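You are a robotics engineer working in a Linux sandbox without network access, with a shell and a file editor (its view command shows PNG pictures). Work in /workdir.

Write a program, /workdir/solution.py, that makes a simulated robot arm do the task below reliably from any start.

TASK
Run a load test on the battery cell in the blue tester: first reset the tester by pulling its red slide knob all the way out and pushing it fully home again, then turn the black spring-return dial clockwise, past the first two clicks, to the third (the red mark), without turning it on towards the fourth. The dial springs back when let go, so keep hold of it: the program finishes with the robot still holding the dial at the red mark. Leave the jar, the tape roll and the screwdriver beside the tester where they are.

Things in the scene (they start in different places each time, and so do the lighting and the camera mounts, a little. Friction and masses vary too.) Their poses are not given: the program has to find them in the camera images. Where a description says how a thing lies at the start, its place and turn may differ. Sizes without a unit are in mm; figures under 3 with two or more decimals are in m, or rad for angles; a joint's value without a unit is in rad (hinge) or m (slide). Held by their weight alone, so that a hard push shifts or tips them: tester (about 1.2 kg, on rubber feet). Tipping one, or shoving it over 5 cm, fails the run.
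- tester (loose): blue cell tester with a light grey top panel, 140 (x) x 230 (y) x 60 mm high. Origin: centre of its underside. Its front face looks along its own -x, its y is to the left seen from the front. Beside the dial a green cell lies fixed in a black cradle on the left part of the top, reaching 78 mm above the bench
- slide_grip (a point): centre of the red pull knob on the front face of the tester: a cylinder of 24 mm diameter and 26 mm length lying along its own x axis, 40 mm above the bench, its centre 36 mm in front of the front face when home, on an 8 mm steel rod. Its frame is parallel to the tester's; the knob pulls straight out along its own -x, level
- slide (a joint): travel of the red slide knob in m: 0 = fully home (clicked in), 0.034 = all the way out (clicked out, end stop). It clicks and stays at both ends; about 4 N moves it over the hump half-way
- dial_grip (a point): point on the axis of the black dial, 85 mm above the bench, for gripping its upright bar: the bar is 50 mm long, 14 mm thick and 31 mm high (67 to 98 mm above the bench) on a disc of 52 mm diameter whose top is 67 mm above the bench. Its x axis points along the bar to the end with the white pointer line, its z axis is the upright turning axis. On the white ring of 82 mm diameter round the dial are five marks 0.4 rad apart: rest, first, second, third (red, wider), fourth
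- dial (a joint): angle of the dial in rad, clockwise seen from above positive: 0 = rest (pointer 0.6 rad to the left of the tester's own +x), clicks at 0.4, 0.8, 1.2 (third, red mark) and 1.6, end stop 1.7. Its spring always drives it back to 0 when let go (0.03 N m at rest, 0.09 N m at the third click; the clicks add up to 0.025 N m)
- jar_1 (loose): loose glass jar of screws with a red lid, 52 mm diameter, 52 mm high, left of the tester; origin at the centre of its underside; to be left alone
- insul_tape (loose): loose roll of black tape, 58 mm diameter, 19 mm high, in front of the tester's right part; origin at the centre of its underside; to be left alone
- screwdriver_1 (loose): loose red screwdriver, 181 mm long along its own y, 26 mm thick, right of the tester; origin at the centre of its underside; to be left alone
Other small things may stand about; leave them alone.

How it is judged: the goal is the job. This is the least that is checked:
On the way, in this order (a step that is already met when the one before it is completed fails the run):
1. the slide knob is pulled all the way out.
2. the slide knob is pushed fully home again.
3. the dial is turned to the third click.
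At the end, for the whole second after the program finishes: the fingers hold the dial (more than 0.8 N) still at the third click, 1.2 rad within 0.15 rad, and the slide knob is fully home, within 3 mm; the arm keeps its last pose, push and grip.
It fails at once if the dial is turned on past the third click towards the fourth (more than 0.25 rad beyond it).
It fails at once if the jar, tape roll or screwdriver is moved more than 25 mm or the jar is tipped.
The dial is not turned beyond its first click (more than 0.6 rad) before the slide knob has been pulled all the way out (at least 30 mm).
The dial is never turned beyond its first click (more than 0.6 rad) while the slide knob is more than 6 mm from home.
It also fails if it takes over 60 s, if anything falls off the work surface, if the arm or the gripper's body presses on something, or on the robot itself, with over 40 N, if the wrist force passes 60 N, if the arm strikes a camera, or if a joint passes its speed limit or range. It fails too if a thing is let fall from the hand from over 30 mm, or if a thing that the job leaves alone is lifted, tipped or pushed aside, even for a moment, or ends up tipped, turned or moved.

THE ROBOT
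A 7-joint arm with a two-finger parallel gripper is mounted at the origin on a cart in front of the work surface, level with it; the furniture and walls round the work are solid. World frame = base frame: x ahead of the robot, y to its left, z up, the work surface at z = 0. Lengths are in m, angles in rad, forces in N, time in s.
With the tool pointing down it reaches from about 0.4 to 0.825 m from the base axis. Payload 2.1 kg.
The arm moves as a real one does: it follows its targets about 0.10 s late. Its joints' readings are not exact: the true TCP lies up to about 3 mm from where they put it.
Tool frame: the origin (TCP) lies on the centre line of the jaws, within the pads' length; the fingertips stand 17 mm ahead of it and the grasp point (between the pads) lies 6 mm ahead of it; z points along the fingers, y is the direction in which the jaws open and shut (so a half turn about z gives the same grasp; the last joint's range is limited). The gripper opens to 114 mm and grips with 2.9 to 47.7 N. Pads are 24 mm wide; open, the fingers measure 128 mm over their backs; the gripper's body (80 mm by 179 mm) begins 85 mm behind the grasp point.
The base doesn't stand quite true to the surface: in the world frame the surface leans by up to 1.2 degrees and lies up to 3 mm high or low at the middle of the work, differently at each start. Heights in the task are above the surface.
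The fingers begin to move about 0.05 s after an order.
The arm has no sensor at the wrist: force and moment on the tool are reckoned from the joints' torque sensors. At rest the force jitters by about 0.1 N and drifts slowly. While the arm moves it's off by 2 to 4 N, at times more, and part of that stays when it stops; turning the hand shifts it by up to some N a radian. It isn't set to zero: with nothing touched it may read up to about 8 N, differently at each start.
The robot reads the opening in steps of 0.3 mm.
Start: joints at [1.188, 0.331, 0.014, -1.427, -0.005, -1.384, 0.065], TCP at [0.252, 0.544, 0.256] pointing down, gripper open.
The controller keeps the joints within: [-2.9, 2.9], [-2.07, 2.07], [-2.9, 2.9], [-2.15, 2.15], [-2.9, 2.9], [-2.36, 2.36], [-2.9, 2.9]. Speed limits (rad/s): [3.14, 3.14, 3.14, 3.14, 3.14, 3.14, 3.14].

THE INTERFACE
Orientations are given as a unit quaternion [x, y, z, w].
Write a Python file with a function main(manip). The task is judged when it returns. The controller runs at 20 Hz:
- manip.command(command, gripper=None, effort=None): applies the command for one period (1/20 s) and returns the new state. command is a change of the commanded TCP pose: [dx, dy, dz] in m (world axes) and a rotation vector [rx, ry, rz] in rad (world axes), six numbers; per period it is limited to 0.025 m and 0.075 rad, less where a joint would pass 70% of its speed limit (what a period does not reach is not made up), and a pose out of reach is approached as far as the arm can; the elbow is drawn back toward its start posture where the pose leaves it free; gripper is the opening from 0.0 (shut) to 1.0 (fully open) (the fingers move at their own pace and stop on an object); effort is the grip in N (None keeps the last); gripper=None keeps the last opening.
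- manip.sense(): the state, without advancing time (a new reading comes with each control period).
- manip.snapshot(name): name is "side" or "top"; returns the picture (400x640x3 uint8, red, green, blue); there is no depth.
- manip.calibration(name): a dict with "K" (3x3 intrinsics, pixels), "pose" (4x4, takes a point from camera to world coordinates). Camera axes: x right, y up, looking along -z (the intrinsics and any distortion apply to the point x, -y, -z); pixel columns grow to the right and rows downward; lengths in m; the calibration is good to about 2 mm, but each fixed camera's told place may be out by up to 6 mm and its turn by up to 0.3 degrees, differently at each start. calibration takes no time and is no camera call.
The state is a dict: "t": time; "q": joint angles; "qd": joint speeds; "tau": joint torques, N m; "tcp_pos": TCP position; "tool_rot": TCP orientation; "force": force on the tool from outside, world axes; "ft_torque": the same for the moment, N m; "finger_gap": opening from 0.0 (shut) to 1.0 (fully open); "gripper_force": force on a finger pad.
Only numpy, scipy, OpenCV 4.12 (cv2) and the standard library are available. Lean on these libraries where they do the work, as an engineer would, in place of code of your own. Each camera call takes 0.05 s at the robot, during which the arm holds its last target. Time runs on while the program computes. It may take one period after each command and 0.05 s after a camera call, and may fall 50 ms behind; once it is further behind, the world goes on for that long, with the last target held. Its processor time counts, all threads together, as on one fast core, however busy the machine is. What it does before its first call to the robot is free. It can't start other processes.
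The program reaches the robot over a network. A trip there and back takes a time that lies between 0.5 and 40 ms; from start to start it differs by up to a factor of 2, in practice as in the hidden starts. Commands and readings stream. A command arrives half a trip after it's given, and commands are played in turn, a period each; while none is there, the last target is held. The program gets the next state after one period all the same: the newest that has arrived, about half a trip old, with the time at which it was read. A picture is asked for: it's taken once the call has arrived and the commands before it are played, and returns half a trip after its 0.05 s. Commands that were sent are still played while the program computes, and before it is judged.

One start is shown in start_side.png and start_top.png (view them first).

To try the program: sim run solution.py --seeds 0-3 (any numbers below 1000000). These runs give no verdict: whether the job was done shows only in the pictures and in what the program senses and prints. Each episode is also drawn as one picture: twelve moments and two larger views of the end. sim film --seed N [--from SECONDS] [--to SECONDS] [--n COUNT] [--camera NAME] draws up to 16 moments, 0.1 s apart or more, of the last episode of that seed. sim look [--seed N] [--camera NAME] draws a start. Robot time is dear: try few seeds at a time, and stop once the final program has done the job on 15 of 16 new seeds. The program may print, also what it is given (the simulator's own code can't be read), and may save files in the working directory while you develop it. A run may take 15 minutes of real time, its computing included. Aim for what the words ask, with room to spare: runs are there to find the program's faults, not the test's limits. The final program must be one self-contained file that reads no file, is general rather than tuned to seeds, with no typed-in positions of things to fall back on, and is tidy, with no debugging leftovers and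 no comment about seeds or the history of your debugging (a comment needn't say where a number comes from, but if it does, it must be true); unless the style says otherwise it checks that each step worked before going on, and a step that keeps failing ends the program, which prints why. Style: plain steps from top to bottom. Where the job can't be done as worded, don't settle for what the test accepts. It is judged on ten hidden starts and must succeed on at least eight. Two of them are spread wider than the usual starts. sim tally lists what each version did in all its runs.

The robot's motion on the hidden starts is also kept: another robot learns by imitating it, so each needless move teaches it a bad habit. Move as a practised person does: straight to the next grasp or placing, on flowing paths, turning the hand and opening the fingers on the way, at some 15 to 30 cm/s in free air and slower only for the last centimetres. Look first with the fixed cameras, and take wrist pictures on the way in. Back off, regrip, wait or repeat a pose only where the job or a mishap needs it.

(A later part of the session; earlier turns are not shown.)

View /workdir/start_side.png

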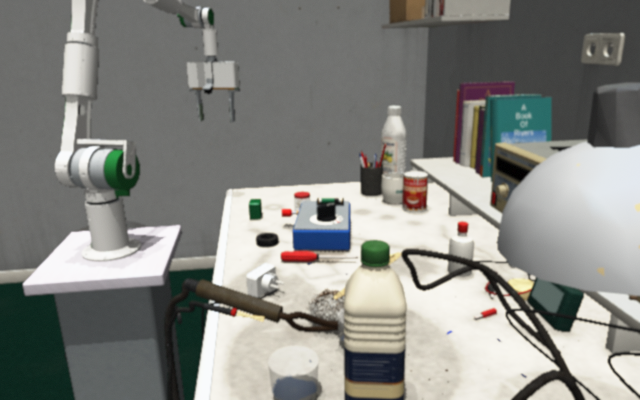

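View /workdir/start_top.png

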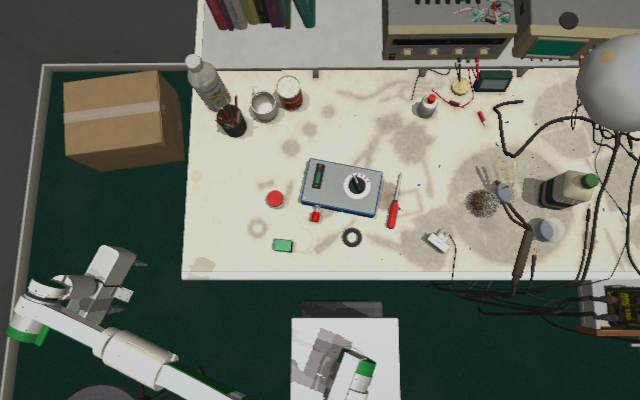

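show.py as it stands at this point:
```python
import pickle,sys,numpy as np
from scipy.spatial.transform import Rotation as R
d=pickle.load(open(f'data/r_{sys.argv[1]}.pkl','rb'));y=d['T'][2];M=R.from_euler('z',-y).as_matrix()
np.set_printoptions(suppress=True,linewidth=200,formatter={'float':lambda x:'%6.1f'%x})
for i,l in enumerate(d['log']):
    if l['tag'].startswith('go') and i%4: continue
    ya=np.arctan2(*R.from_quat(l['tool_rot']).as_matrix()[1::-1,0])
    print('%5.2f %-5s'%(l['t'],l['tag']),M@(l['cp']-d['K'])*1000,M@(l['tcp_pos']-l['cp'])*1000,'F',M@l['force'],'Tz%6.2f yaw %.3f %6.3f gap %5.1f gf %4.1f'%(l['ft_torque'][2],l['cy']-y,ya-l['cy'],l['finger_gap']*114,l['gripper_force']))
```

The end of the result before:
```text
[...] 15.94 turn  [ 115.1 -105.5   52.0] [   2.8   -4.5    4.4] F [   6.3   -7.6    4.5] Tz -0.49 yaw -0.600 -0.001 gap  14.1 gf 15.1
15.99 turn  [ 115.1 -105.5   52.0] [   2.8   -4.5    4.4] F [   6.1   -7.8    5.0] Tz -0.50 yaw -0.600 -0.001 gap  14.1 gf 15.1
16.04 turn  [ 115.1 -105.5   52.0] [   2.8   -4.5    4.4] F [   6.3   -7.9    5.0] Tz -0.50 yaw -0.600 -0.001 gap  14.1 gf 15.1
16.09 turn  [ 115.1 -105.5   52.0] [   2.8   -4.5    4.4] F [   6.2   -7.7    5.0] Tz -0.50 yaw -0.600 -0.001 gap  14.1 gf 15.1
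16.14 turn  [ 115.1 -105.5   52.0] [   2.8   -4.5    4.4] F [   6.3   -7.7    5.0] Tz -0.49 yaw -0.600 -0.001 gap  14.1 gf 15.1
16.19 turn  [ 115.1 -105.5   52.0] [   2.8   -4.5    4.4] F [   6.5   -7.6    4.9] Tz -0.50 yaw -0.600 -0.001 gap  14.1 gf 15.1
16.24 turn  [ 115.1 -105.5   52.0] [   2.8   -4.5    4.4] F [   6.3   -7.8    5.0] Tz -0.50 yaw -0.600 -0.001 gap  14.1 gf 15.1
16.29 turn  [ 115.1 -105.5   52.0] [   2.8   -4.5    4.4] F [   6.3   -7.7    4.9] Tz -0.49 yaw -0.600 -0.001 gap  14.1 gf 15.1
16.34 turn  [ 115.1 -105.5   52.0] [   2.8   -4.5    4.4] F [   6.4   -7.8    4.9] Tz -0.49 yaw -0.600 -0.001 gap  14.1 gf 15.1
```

View /workdir/pics/film_10_0.png

```bash
cd /workdir; python3 show.py d4c734 | awk 'NR>14 && NR%2==0' | cut -c1-150; cat > pv.py <<'E'
import pickle,sys,cv2,numpy as np
from zoomp import proj
rows=[]
for h in sys.argv[1:]:
    d=pickle.load(open(f'data/r_{h}.pkl','rb'))
    for j,n in enumerate(('top','side')):
        u=proj(d['cal'][n],np.r_[d['T'][:2],.07])[0].astype(int)
        rows.append(np.hstack([cv2.resize(v[j][u[1]-65:u[1]+65,u[0]-90:u[0]+90,::-1],None,fx=3,fy=3,interpolation=cv2.INTER_CUBIC) for v in d['pics'].values()]))
cv2.imwrite('z.png',np.vstack(rows))
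E
head -3 zoom.py > zoomp.py; python3 pv.py 2823d8 d4c734
```

View /workdir/z.png

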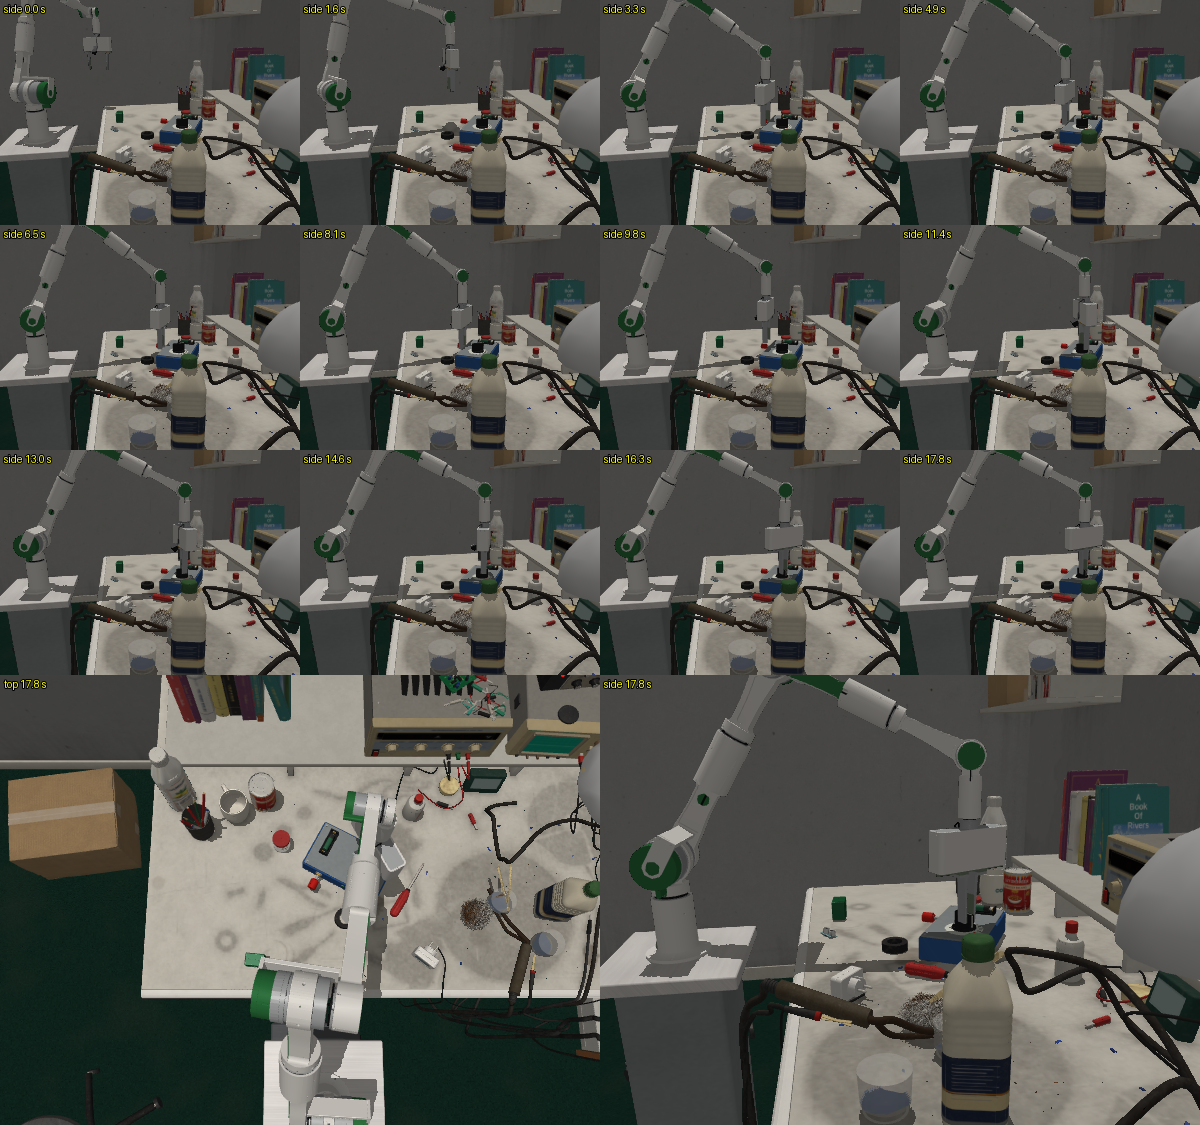

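```text
 3.12 k     [   0.0    0.0    4.0] [   3.3   -2.7    3.5] F [  -6.3   -1.5    0.8] Tz -0.28 yaw -0.000 -0.002 gap  60.0 gf  0.0
 3.22 k     [   0.0    0.0    4.0] [   3.4   -2.9    2.7] F [  -6.1   -1.4    1.1] Tz -0.27 yaw -0.000 -0.002 gap  60.0 gf  0.0
 3.32 kc    [   0.0    0.0    4.0] [   3.3   -3.1    2.1] F [  -6.7   -1.6    1.1] Tz -0.30 yaw -0.000 -0.002 gap  60.0 gf  0.0
 3.42 kc    [   0.0    0.0    4.0] [   3.1   -3.3    1.4] F [  -6.8   -1.1    1.2] Tz -0.27 yaw -0.000 -0.002 gap  55.4 gf  0.0
 3.52 kc    [   0.0    0.0    4.0] [   3.1   -3.3    1.4] F [  -6.5   -0.8    0.8] Tz -0.22 yaw -0.000 -0.002 gap  43.1 gf  0.0
 3.62 kc    [   0.0    0.0    4.0] [   3.2   -3.2    1.9] F [  -5.7   -0.9   -0.1] Tz -0.22 yaw -0.000 -0.002 gap  29.9 gf  0.0
 3.72 kc    [   0.0    0.0    4.0] [   3.2   -5.5    2.0] F [  -7.2   -1.1   -2.5] Tz -0.12 yaw -0.000  0.001 gap  24.1 gf  2.9
 3.82 kc    [   0.0    0.0    4.0] [   3.2   -5.5    2.1] F [  -6.9   -0.7   -5.2] Tz -0.04 yaw -0.000  0.000 gap  24.1 gf  2.9
 3.92 kc    [   0.0    0.0    4.0] [   3.2   -5.4    2.1] F [  -7.1   -1.1   -5.6] Tz -0.08 yaw -0.000  0.001 gap  24.1 gf  2.9
 4.02 kc    [   0.0    0.0    4.0] [   3.5   -4.0    2.2] F [  -7.4   -2.4   -5.5] Tz -0.24 yaw -0.000 -0.002 gap  24.1 gf  2.9
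 4.12 kc    [   0.0    0.0    4.0] [   3.6   -2.8    2.2] F [  -6.5   -2.3   -7.1] Tz -0.27 yaw -0.000 -0.004 gap  24.1 gf  2.9
 4.22 kc    [   0.0    0.0    4.0] [   3.6   -2.8    2.4] F [  -6.9   -2.8   -7.3] Tz -0.30 yaw -0.000 -0.004 gap  24.1 gf  2.9
 4.32 kcm   [   0.0   -0.0    4.0] [   3.7   -2.8    2.5] F [  -6.8   -2.5   -7.1] Tz -0.27 yaw -0.000 -0.004 gap  24.1 gf  2.9
 4.42 kcm   [   0.0   -0.0    4.0] [   3.7   -2.8    2.7] F [  -7.3   -2.6   -7.6] Tz -0.30 yaw -0.000 -0.003 gap  24.1 gf  2.9
 4.52 kcm   [  -0.0   -0.0    4.0] [   3.7   -2.8    2.7] F [  -7.2   -2.9   -7.8] Tz -0.33 yaw -0.000 -0.003 gap  24.1 gf  2.9
 4.62 kcm   [  -0.0   -0.1    4.0] [   3.7   -2.7    2.8] F [  -7.4   -2.8   -7.8] Tz -0.33 yaw 0.000 -0.003 gap  24.1 gf  2.9
 4.72 kcm   [   0.0   -0.1    4.0] [   3.7   -2.7    2.8] F [  -7.5   -2.5   -7.8] Tz -0.33 yaw 0.000 -0.003 gap  24.1 gf  2.9
 4.82 kcm   [   0.0   -0.1    4.0] [   3.7   -2.7    2.8] F [  -7.3   -2.3   -7.6] Tz -0.32 yaw 0.000 -0.003 gap  24.1 gf  2.9
 4.92 kcm   [   0.0   -0.1    4.0] [   3.7   -2.7    2.8] F [  -7.3   -2.5   -7.6] Tz -0.32 yaw 0.000 -0.003 gap  24.1 gf  2.9
 5.02 kcm   [   0.0   -0.1    4.0] [   3.8   -2.8    2.8] F [  -7.4   -2.4   -7.5] Tz -0.32 yaw 0.000 -0.003 gap  24.1 gf  2.9
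 5.12 kcmg  [   0.0   -0.1    4.0] [   3.8   -2.8    2.8] F [  -7.3   -2.3   -7.3] Tz -0.32 yaw 0.000 -0.003 gap  23.8 gf 15.0
 5.22 kcmg  [   0.0   -0.1    4.0] [   3.8   -2.8    2.8] F [  -7.4   -2.1   -7.1] Tz -0.31 yaw 0.000 -0.003 gap  23.8 gf 15.0
 5.32 kcmg  [   0.0   -0.1    4.0] [   3.8   -2.8    2.8] F [  -7.3   -2.0   -7.0] Tz -0.30 yaw 0.000 -0.003 gap  23.8 gf 15.0
 5.42 kcmg  [   0.0   -0.1    4.0] [   3.8   -2.8    2.8] F [  -7.3   -2.0   -7.1] Tz -0.30 yaw 0.000 -0.003 gap  23.8 gf 15.0
 5.69 pull  [  -0.2   -0.1    4.0] [   3.9   -2.8    2.9] F [  -7.5   -1.9   -6.9] Tz -0.31 yaw 0.000 -0.003 gap  23.8 gf 15.0
 5.79 pull  [  -1.5   -0.1    4.0] [   5.1   -2.8    2.9] F [  -7.1   -2.2   -6.6] Tz -0.36 yaw 0.000 -0.003 gap  23.8 gf 15.0
 5.89 pull  [  -4.0   -0.1    4.0] [   6.5   -2.8    2.9] F [  -6.3   -1.8   -6.8] Tz -0.33 yaw 0.000 -0.003 gap  23.8 gf 15.0
 5.99 pull  [  -7.4   -0.1    4.0] [   8.2   -2.9    3.1] F [  -6.5   -1.8   -6.0] Tz -0.37 yaw 0.000 -0.002 gap  23.8 gf 15.0
 6.09 pull  [ -11.4   -0.1    4.0] [   9.2   -3.9    3.2] F [  -2.4   -1.9   -5.8] Tz -0.19 yaw 0.000  0.004 gap  23.8 gf 15.0
 6.19 pull  [ -15.8   -0.1    4.0] [   9.6   -3.9    3.1] F [  -3.9   -2.2   -6.7] Tz -0.18 yaw 0.000  0.003 gap  23.8 gf 15.0
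 6.29 pull  [ -20.2   -0.1    4.0] [   9.5   -3.6    3.1] F [  -4.6   -1.3   -6.5] Tz -0.13 yaw 0.000  0.001 gap  23.8 gf 15.0
 6.39 pull  [ -24.6   -0.1    4.0] [   9.2   -3.3    3.0] F [  -4.6   -2.3   -4.9] Tz -0.21 yaw 0.000  0.000 gap  23.8 gf 15.0
 6.49 pull  [ -28.6   -0.1    4.0] [   8.6   -3.0    3.0] F [  -0.6   -3.5   -6.2] Tz -0.21 yaw 0.000 -0.000 gap  23.8 gf 15.0
 6.59 pull  [ -32.0   -0.1    4.0] [   7.8   -2.7    2.9] F [  -1.0   -2.3   -5.8] Tz -0.13 yaw 0.000 -0.000 gap  23.8 gf 15.0
 6.69 pull  [ -34.5   -0.1    4.0] [   6.7   -2.4    2.9] F [  -2.4   -2.0   -4.5] Tz -0.13 yaw 0.000 -0.000 gap  23.8 gf 15.0
 6.79 pull  [ -35.8   -0.1    4.0] [   5.3   -2.2    2.9] F [  -1.9   -2.5   -5.4] Tz -0.18 yaw 0.000 -0.000 gap  23.8 gf 15.0
 6.89 pull  [ -36.0   -0.1    4.0] [   3.9   -2.1    2.9] F [  -2.1   -1.7   -5.6] Tz -0.10 yaw 0.000 -0.000 gap  23.8 gf 15.0
 6.99 pull  [ -36.0   -0.1    4.0] [   3.5   -2.2    2.9] F [  -0.9   -1.2   -5.3] Tz -0.05 yaw 0.000 -0.000 gap  23.8 gf 15.0
 7.09 pull  [ -36.0   -0.1    4.0] [   3.5   -2.2    2.9] F [  -0.8   -1.4   -5.4] Tz -0.07 yaw 0.000 -0.000 gap  23.8 gf 15.0
 7.19 pull  [ -36.0   -0.1    4.0] [   3.5   -2.2    2.9] F [  -1.0   -1.5   -5.3] Tz -0.08 yaw 0.000 -0.000 gap  23.8 gf 15.0
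 7.29 push  [ -35.8   -0.1    4.0] [   3.3   -2.2    2.8] F [  -1.1   -1.6   -5.2] Tz -0.09 yaw 0.000 -0.000 gap  23.8 gf 15.0
 7.39 push  [ -34.4   -0.1    4.0] [   1.8   -2.2    2.8] F [  -1.2   -1.6   -5.1] Tz -0.09 yaw 0.000 -0.000 gap  23.8 gf 15.0
 7.49 push  [ -31.7   -0.1    4.0] [  -0.8   -2.2    2.8] F [  -1.2   -1.5   -5.3] Tz -0.09 yaw 0.000 -0.000 gap  23.8 gf 15.0
 7.59 push  [ -28.2   -0.1    4.0] [  -3.3   -2.5    3.1] F [  -3.6   -0.6   -4.9] Tz -0.07 yaw 0.000 -0.000 gap  23.8 gf 15.0
 7.69 push  [ -24.0   -0.1    4.0] [  -4.4   -2.5    3.0] F [  -5.6   -0.3   -4.6] Tz -0.11 yaw 0.000 -0.001 gap  23.8 gf 15.0
 7.79 push  [ -19.4   -0.1    4.0] [  -8.3   -2.6    2.6] F [ -11.0   -0.0    1.6] Tz -0.16 yaw 0.000 -0.002 gap  23.8 gf 15.0
 7.89 push  [ -14.6   -0.1    4.0] [  -6.6   -3.2    2.6] F [  -9.1   -2.1   -3.1] Tz -0.43 yaw 0.000 -0.011 gap  23.8 gf 15.0
 7.99 push  [ -10.0   -0.1    4.0] [  -5.7   -4.0    2.5] F [  -9.7   -2.5    0.2] Tz -0.56 yaw 0.000 -0.014 gap  23.8 gf 15.0
 8.09 push  [  -5.8   -0.1    4.0] [  -4.0   -4.5    2.4] F [ -10.9   -2.0   -1.5] Tz -0.58 yaw 0.000 -0.013 gap  23.8 gf 15.0
 8.19 push  [  -2.3   -0.1    4.0] [  -2.3   -4.8    2.4] F [  -9.6   -2.0   -3.0] Tz -0.48 yaw 0.000 -0.009 gap  23.8 gf 15.0
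 8.29 push  [   0.4   -0.1    4.0] [  -0.8   -4.4    2.4] F [ -11.4   -3.6   -2.6] Tz -0.71 yaw 0.000 -0.008 gap  23.8 gf 15.0
 8.39 push  [   1.8   -0.1    4.0] [   0.8   -4.0    2.4] F [ -11.1   -3.2   -3.7] Tz -0.68 yaw 0.000 -0.007 gap  23.8 gf 15.0
 8.49 push  [   2.0   -0.1    4.0] [   2.7   -3.9    2.6] F [ -10.6   -3.0   -3.6] Tz -0.68 yaw 0.000 -0.006 gap  23.8 gf 15.0
 8.59 push  [   2.0   -0.1    4.0] [   3.3   -3.9    2.6] F [ -11.1   -2.8   -3.7] Tz -0.67 yaw 0.000 -0.005 gap  23.8 gf 15.0
 8.69 push  [   2.0   -0.1    4.0] [   3.3   -3.9    2.5] F [ -11.8   -3.0   -3.5] Tz -0.69 yaw 0.000 -0.005 gap  23.8 gf 15.0
 8.79 push  [   2.0   -0.1    4.0] [   3.4   -3.9    2.5] F [ -11.5   -2.2   -3.5] Tz -0.66 yaw 0.000 -0.004 gap  23.8 gf 15.0
 8.89 open  [   2.0   -0.1    4.0] [   3.7   -3.9    2.4] F [ -11.5   -2.6   -2.9] Tz -0.69 yaw 0.000 -0.004 gap  23.8 gf 15.0
 8.99 open  [   2.0   -0.1    4.0] [   7.5   -2.9    3.4] F [  -7.2   -1.7   -1.0] Tz -0.33 yaw 0.000  0.007 gap  28.4 gf  0.0
 9.09 open  [   2.0   -0.1    4.0] [   7.1   -1.6    3.5] F [  -4.9   -4.0   -1.1] Tz -0.46 yaw 0.000  0.005 gap  40.5 gf  0.0
 9.19 open  [   2.0   -0.1    4.0] [   6.0   -1.0    3.7] F [  -5.4   -3.6    1.1] Tz -0.43 yaw 0.000  0.004 gap  48.8 gf  0.0
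 9.29 go2   [   2.0   -0.1    4.7] [   6.8   -1.2    3.3] F [  -6.5   -1.5   -0.1] Tz -0.30 yaw 0.002  0.000 gap  50.0 gf  0.0
 9.69 go2   [   7.2   -4.8   48.3] [  -1.9   -0.5  -15.9] F [  -4.9   -1.0   -1.2] Tz -0.20 yaw 0.116 -0.052 gap  50.0 gf  0.0
10.09 go2   [  40.0  -35.1  101.7] [ -11.3    9.0  -10.5] F [  -5.4   -2.2   -2.3] Tz -0.23 yaw 0.328 -0.072 gap  50.0 gf  0.0
10.49 go2   [  88.6  -79.7  107.2] [ -11.7    9.4    9.3] F [  -3.8   -1.3    1.0] Tz -0.03 yaw 0.526 -0.050 gap  50.0 gf  0.0
10.89 go2   [ 113.4 -102.5   72.0] [  -1.6   -1.5   17.2] F [  -2.2   -2.7    0.5] Tz -0.16 yaw 0.600 -0.007 gap  50.0 gf  0.0
11.29 d     [ 115.5 -104.4   52.0] [   4.1   -2.8    5.1] F [  -2.3   -5.1   -0.8] Tz -0.36 yaw 0.600 -0.001 gap  50.0 gf  0.0
11.39 d     [ 115.5 -104.4   52.0] [   3.2   -2.8    3.4] F [  -0.7   -3.0    0.6] Tz -0.22 yaw 0.600 -0.000 gap  50.0 gf  0.0
11.49 dc    [ 115.5 -104.4   52.0] [   3.4   -2.8    3.2] F [  -1.0   -3.6    0.8] Tz -0.27 yaw 0.600 -0.001 gap  50.0 gf  0.0
11.59 dc    [ 115.5 -104.4   52.0] [   3.4   -2.8    3.0] F [  -1.1   -3.4    0.8] Tz -0.24 yaw 0.600 -0.001 gap  45.4 gf  0.0
11.69 dc    [ 115.5 -104.4   52.0] [   3.4   -2.9    2.9] F [  -1.4   -3.7    0.3] Tz -0.27 yaw 0.600 -0.002 gap  33.0 gf  0.0
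11.79 dc    [ 115.5 -104.4   52.0] [   4.5   -4.1    2.8] F [  -3.1   -5.1    0.4] Tz -0.31 yaw 0.600 -0.010 gap  19.8 gf  0.5
11.89 dc    [ 115.5 -104.4   52.0] [   6.0   -6.4    2.9] F [  -1.7   -6.0   -0.2] Tz -0.31 yaw 0.600 -0.007 gap  14.4 gf  2.9
11.99 dc    [ 115.5 -104.4   52.0] [   5.9   -6.3    2.9] F [  -0.3   -6.9   -0.9] Tz -0.32 yaw 0.600 -0.007 gap  14.4 gf  2.9
12.09 dc    [ 115.5 -104.4   52.0] [   5.3   -6.0    2.9] F [   0.1   -7.0    0.7] Tz -0.37 yaw 0.600 -0.007 gap  14.4 gf  2.9
12.19 dc    [ 115.5 -104.4   52.0] [   5.0   -5.9    2.9] F [   0.9   -6.5    0.2] Tz -0.34 yaw 0.600 -0.006 gap  14.4 gf  2.9
12.29 dc    [ 115.5 -104.4   52.0] [   4.6   -5.7    2.9] F [   0.7   -6.5    1.5] Tz -0.32 yaw 0.600 -0.006 gap  14.4 gf  2.9
12.39 dc    [ 115.5 -104.4   52.0] [   4.4   -5.6    2.9] F [   0.9   -7.1    1.3] Tz -0.35 yaw 0.600 -0.006 gap  14.4 gf  2.9
12.49 dcm   [ 115.5 -104.5   52.0] [   4.2   -5.4    2.9] F [   0.5   -7.2    3.0] Tz -0.31 yaw 0.600 -0.005 gap  14.4 gf  2.9
12.59 dcm   [ 115.5 -104.5   52.0] [   4.2   -5.3    2.9] F [   0.4   -7.3    3.8] Tz -0.29 yaw 0.600 -0.005 gap  14.4 gf  2.9
12.69 dcm   [ 115.5 -104.6   52.0] [   4.1   -5.2    2.9] F [   0.0   -7.4    5.0] Tz -0.26 yaw 0.600 -0.004 gap  14.4 gf  2.9
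12.79 dcm   [ 115.6 -104.6   52.0] [   4.0   -5.1    2.9] F [   0.0   -7.8    4.5] Tz -0.26 yaw 0.600 -0.004 gap  14.4 gf  2.9
12.89 dcm   [ 115.6 -104.6   52.0] [   4.0   -5.1    2.9] F [   0.3   -8.0    4.4] Tz -0.25 yaw 0.600 -0.004 gap  14.4 gf  2.9
12.99 dcm   [ 115.6 -104.6   52.0] [   4.0   -5.1    2.9] F [   0.3   -8.0    4.5] Tz -0.26 yaw 0.600 -0.004 gap  14.4 gf  2.9
13.09 dcm   [ 115.6 -104.6   52.0] [   4.0   -5.1    2.9] F [   0.4   -8.0    4.4] Tz -0.26 yaw 0.600 -0.004 gap  14.4 gf  2.9
13.19 dcm   [ 115.6 -104.6   52.0] [   4.0   -5.1    2.9] F [   0.1   -8.2    4.3] Tz -0.27 yaw 0.600 -0.004 gap  14.4 gf  2.9
13.29 dcmg  [ 115.6 -104.6   52.0] [   4.0   -5.1    2.9] F [   0.5   -8.0    4.6] Tz -0.30 yaw 0.600 -0.005 gap  14.1 gf 15.0
13.39 dcmg  [ 115.6 -104.6   52.0] [   3.7   -4.7    2.9] F [   0.3   -8.1    4.8] Tz -0.35 yaw 0.600 -0.005 gap  14.1 gf 15.0
13.49 dcmg  [ 115.6 -104.6   52.0] [   3.7   -4.7    2.9] F [   0.6   -8.1    4.8] Tz -0.35 yaw 0.600 -0.005 gap  14.1 gf 15.0
13.59 dcmg  [ 115.6 -104.6   52.0] [   3.7   -4.7    2.9] F [   0.7   -8.2    4.9] Tz -0.35 yaw 0.600 -0.005 gap  14.1 gf 15.0
13.87 turn  [ 115.6 -104.6   52.0] [   3.7   -4.7    2.9] F [   0.7   -7.9    4.6] Tz -0.34 yaw 0.597 -0.001 gap  14.1 gf 15.0
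13.97 turn  [ 115.6 -104.6   52.0] [   3.7   -4.7    2.9] F [   0.2   -7.6    4.5] Tz -0.24 yaw 0.570  0.022 gap  14.1 gf 15.0
14.07 turn  [ 115.6 -104.6   52.0] [   3.6   -4.7    2.9] F [   0.4   -7.5    3.4] Tz -0.16 yaw 0.521  0.060 gap  14.1 gf 15.0
14.17 turn  [ 115.6 -104.6   52.0] [   2.6   -3.8    3.0] F [   0.7   -6.0    1.5] Tz -0.13 yaw 0.453  0.085 gap  14.1 gf 14.9
14.27 turn  [ 115.6 -104.6   52.0] [   1.6   -2.9    3.0] F [  -0.4   -6.2    0.7] Tz -0.17 yaw 0.369  0.107 gap  14.1 gf 15.0
14.37 turn  [ 115.6 -104.6   52.0] [   1.6   -2.9    3.0] F [  -1.4   -5.8    0.0] Tz -0.17 yaw 0.272  0.123 gap  14.1 gf 15.0
14.47 turn  [ 115.6 -104.6   52.0] [   1.6   -2.9    3.0] F [  -0.6   -6.1   -0.7] Tz -0.28 yaw 0.167  0.134 gap  14.1 gf 15.0
14.57 turn  [ 115.6 -104.6   52.0] [   1.6   -3.0    3.0] F [  -0.5   -5.9   -0.5] Tz -0.24 yaw 0.056  0.142 gap  14.1 gf 15.0
14.67 turn  [ 115.6 -104.6   52.0] [   1.4   -2.8    3.0] F [  -2.4   -5.9    0.7] Tz -0.26 yaw -0.056  0.147 gap  14.1 gf 15.0
14.77 turn  [ 115.6 -104.6   52.0] [   1.3   -2.8    3.0] F [  -4.1   -6.0   -0.3] Tz -0.38 yaw -0.167  0.145 gap  14.1 gf 15.0
14.87 turn  [ 115.6 -104.6   52.0] [   1.3   -2.9    3.0] F [  -3.9   -4.3   -0.2] Tz -0.28 yaw -0.272  0.140 gap  14.1 gf 15.0
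14.97 turn  [ 115.6 -104.6   52.0] [   1.3   -2.9    2.9] F [  -3.7   -6.5    1.6] Tz -0.42 yaw -0.369  0.131 gap  14.1 gf 15.0
15.07 turn  [ 115.6 -104.6   52.0] [   1.3   -2.9    2.9] F [  -4.2   -5.6    0.7] Tz -0.38 yaw -0.453  0.118 gap  14.1 gf 15.0
15.17 turn  [ 115.6 -104.6   52.0] [   1.3   -2.9    2.9] F [  -4.8   -5.2    0.9] Tz -0.42 yaw -0.521  0.099 gap  14.1 gf 15.0
15.27 turn  [ 115.6 -104.6   52.0] [   1.3   -2.9    2.9] F [  -5.3   -2.8   -0.6] Tz -0.38 yaw -0.570  0.076 gap  14.1 gf 15.0
15.37 turn  [ 115.6 -104.6   52.0] [   1.3   -2.9    2.9] F [  -4.3   -4.4    2.3] Tz -0.41 yaw -0.597  0.049 gap  14.1 gf 15.0
15.47 turn  [ 115.6 -104.6   52.0] [   1.3   -2.9    2.9] F [  -4.8   -5.0    0.7] Tz -0.48 yaw -0.600  0.020 gap  14.1 gf 15.0
15.57 turn  [ 115.6 -104.6   52.0] [   1.3   -2.9    2.9] F [  -5.9   -4.3    0.5] Tz -0.46 yaw -0.600  0.006 gap  14.1 gf 15.0
15.67 turn  [ 115.6 -104.6   52.0] [   1.4   -2.9    2.9] F [  -8.0   -4.0    3.3] Tz -0.51 yaw -0.600  0.002 gap  14.1 gf 15.0
15.77 turn  [ 115.6 -104.6   52.0] [   1.4   -2.9    2.8] F [  -8.8   -2.9    5.8] Tz -0.51 yaw -0.600  0.001 gap  14.1 gf 15.0
15.87 turn  [ 115.6 -104.6   52.0] [   1.5   -2.9    2.8] F [  -9.4   -3.3    7.0] Tz -0.57 yaw -0.600  0.001 gap  14.1 gf 15.0
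15.97 turn  [ 115.6 -104.6   52.0] [   1.5   -2.9    2.8] F [  -9.8   -3.2    5.8] Tz -0.56 yaw -0.600  0.001 gap  14.1 gf 15.0
16.07 turn  [ 115.6 -104.6   52.0] [   1.5   -2.9    2.8] F [ -10.2   -3.6    4.9] Tz -0.60 yaw -0.600  0.001 gap  14.1 gf 15.0
16.17 turn  [ 115.6 -104.6   52.0] [   1.5   -2.9    2.9] F [ -10.0   -3.9    4.1] Tz -0.61 yaw -0.600  0.001 gap  14.1 gf 15.0
16.27 turn  [ 115.6 -104.6   52.0] [   1.5   -2.9    2.9] F [ -10.5   -3.8    4.3] Tz -0.61 yaw -0.600  0.001 gap  14.1 gf 15.0
```

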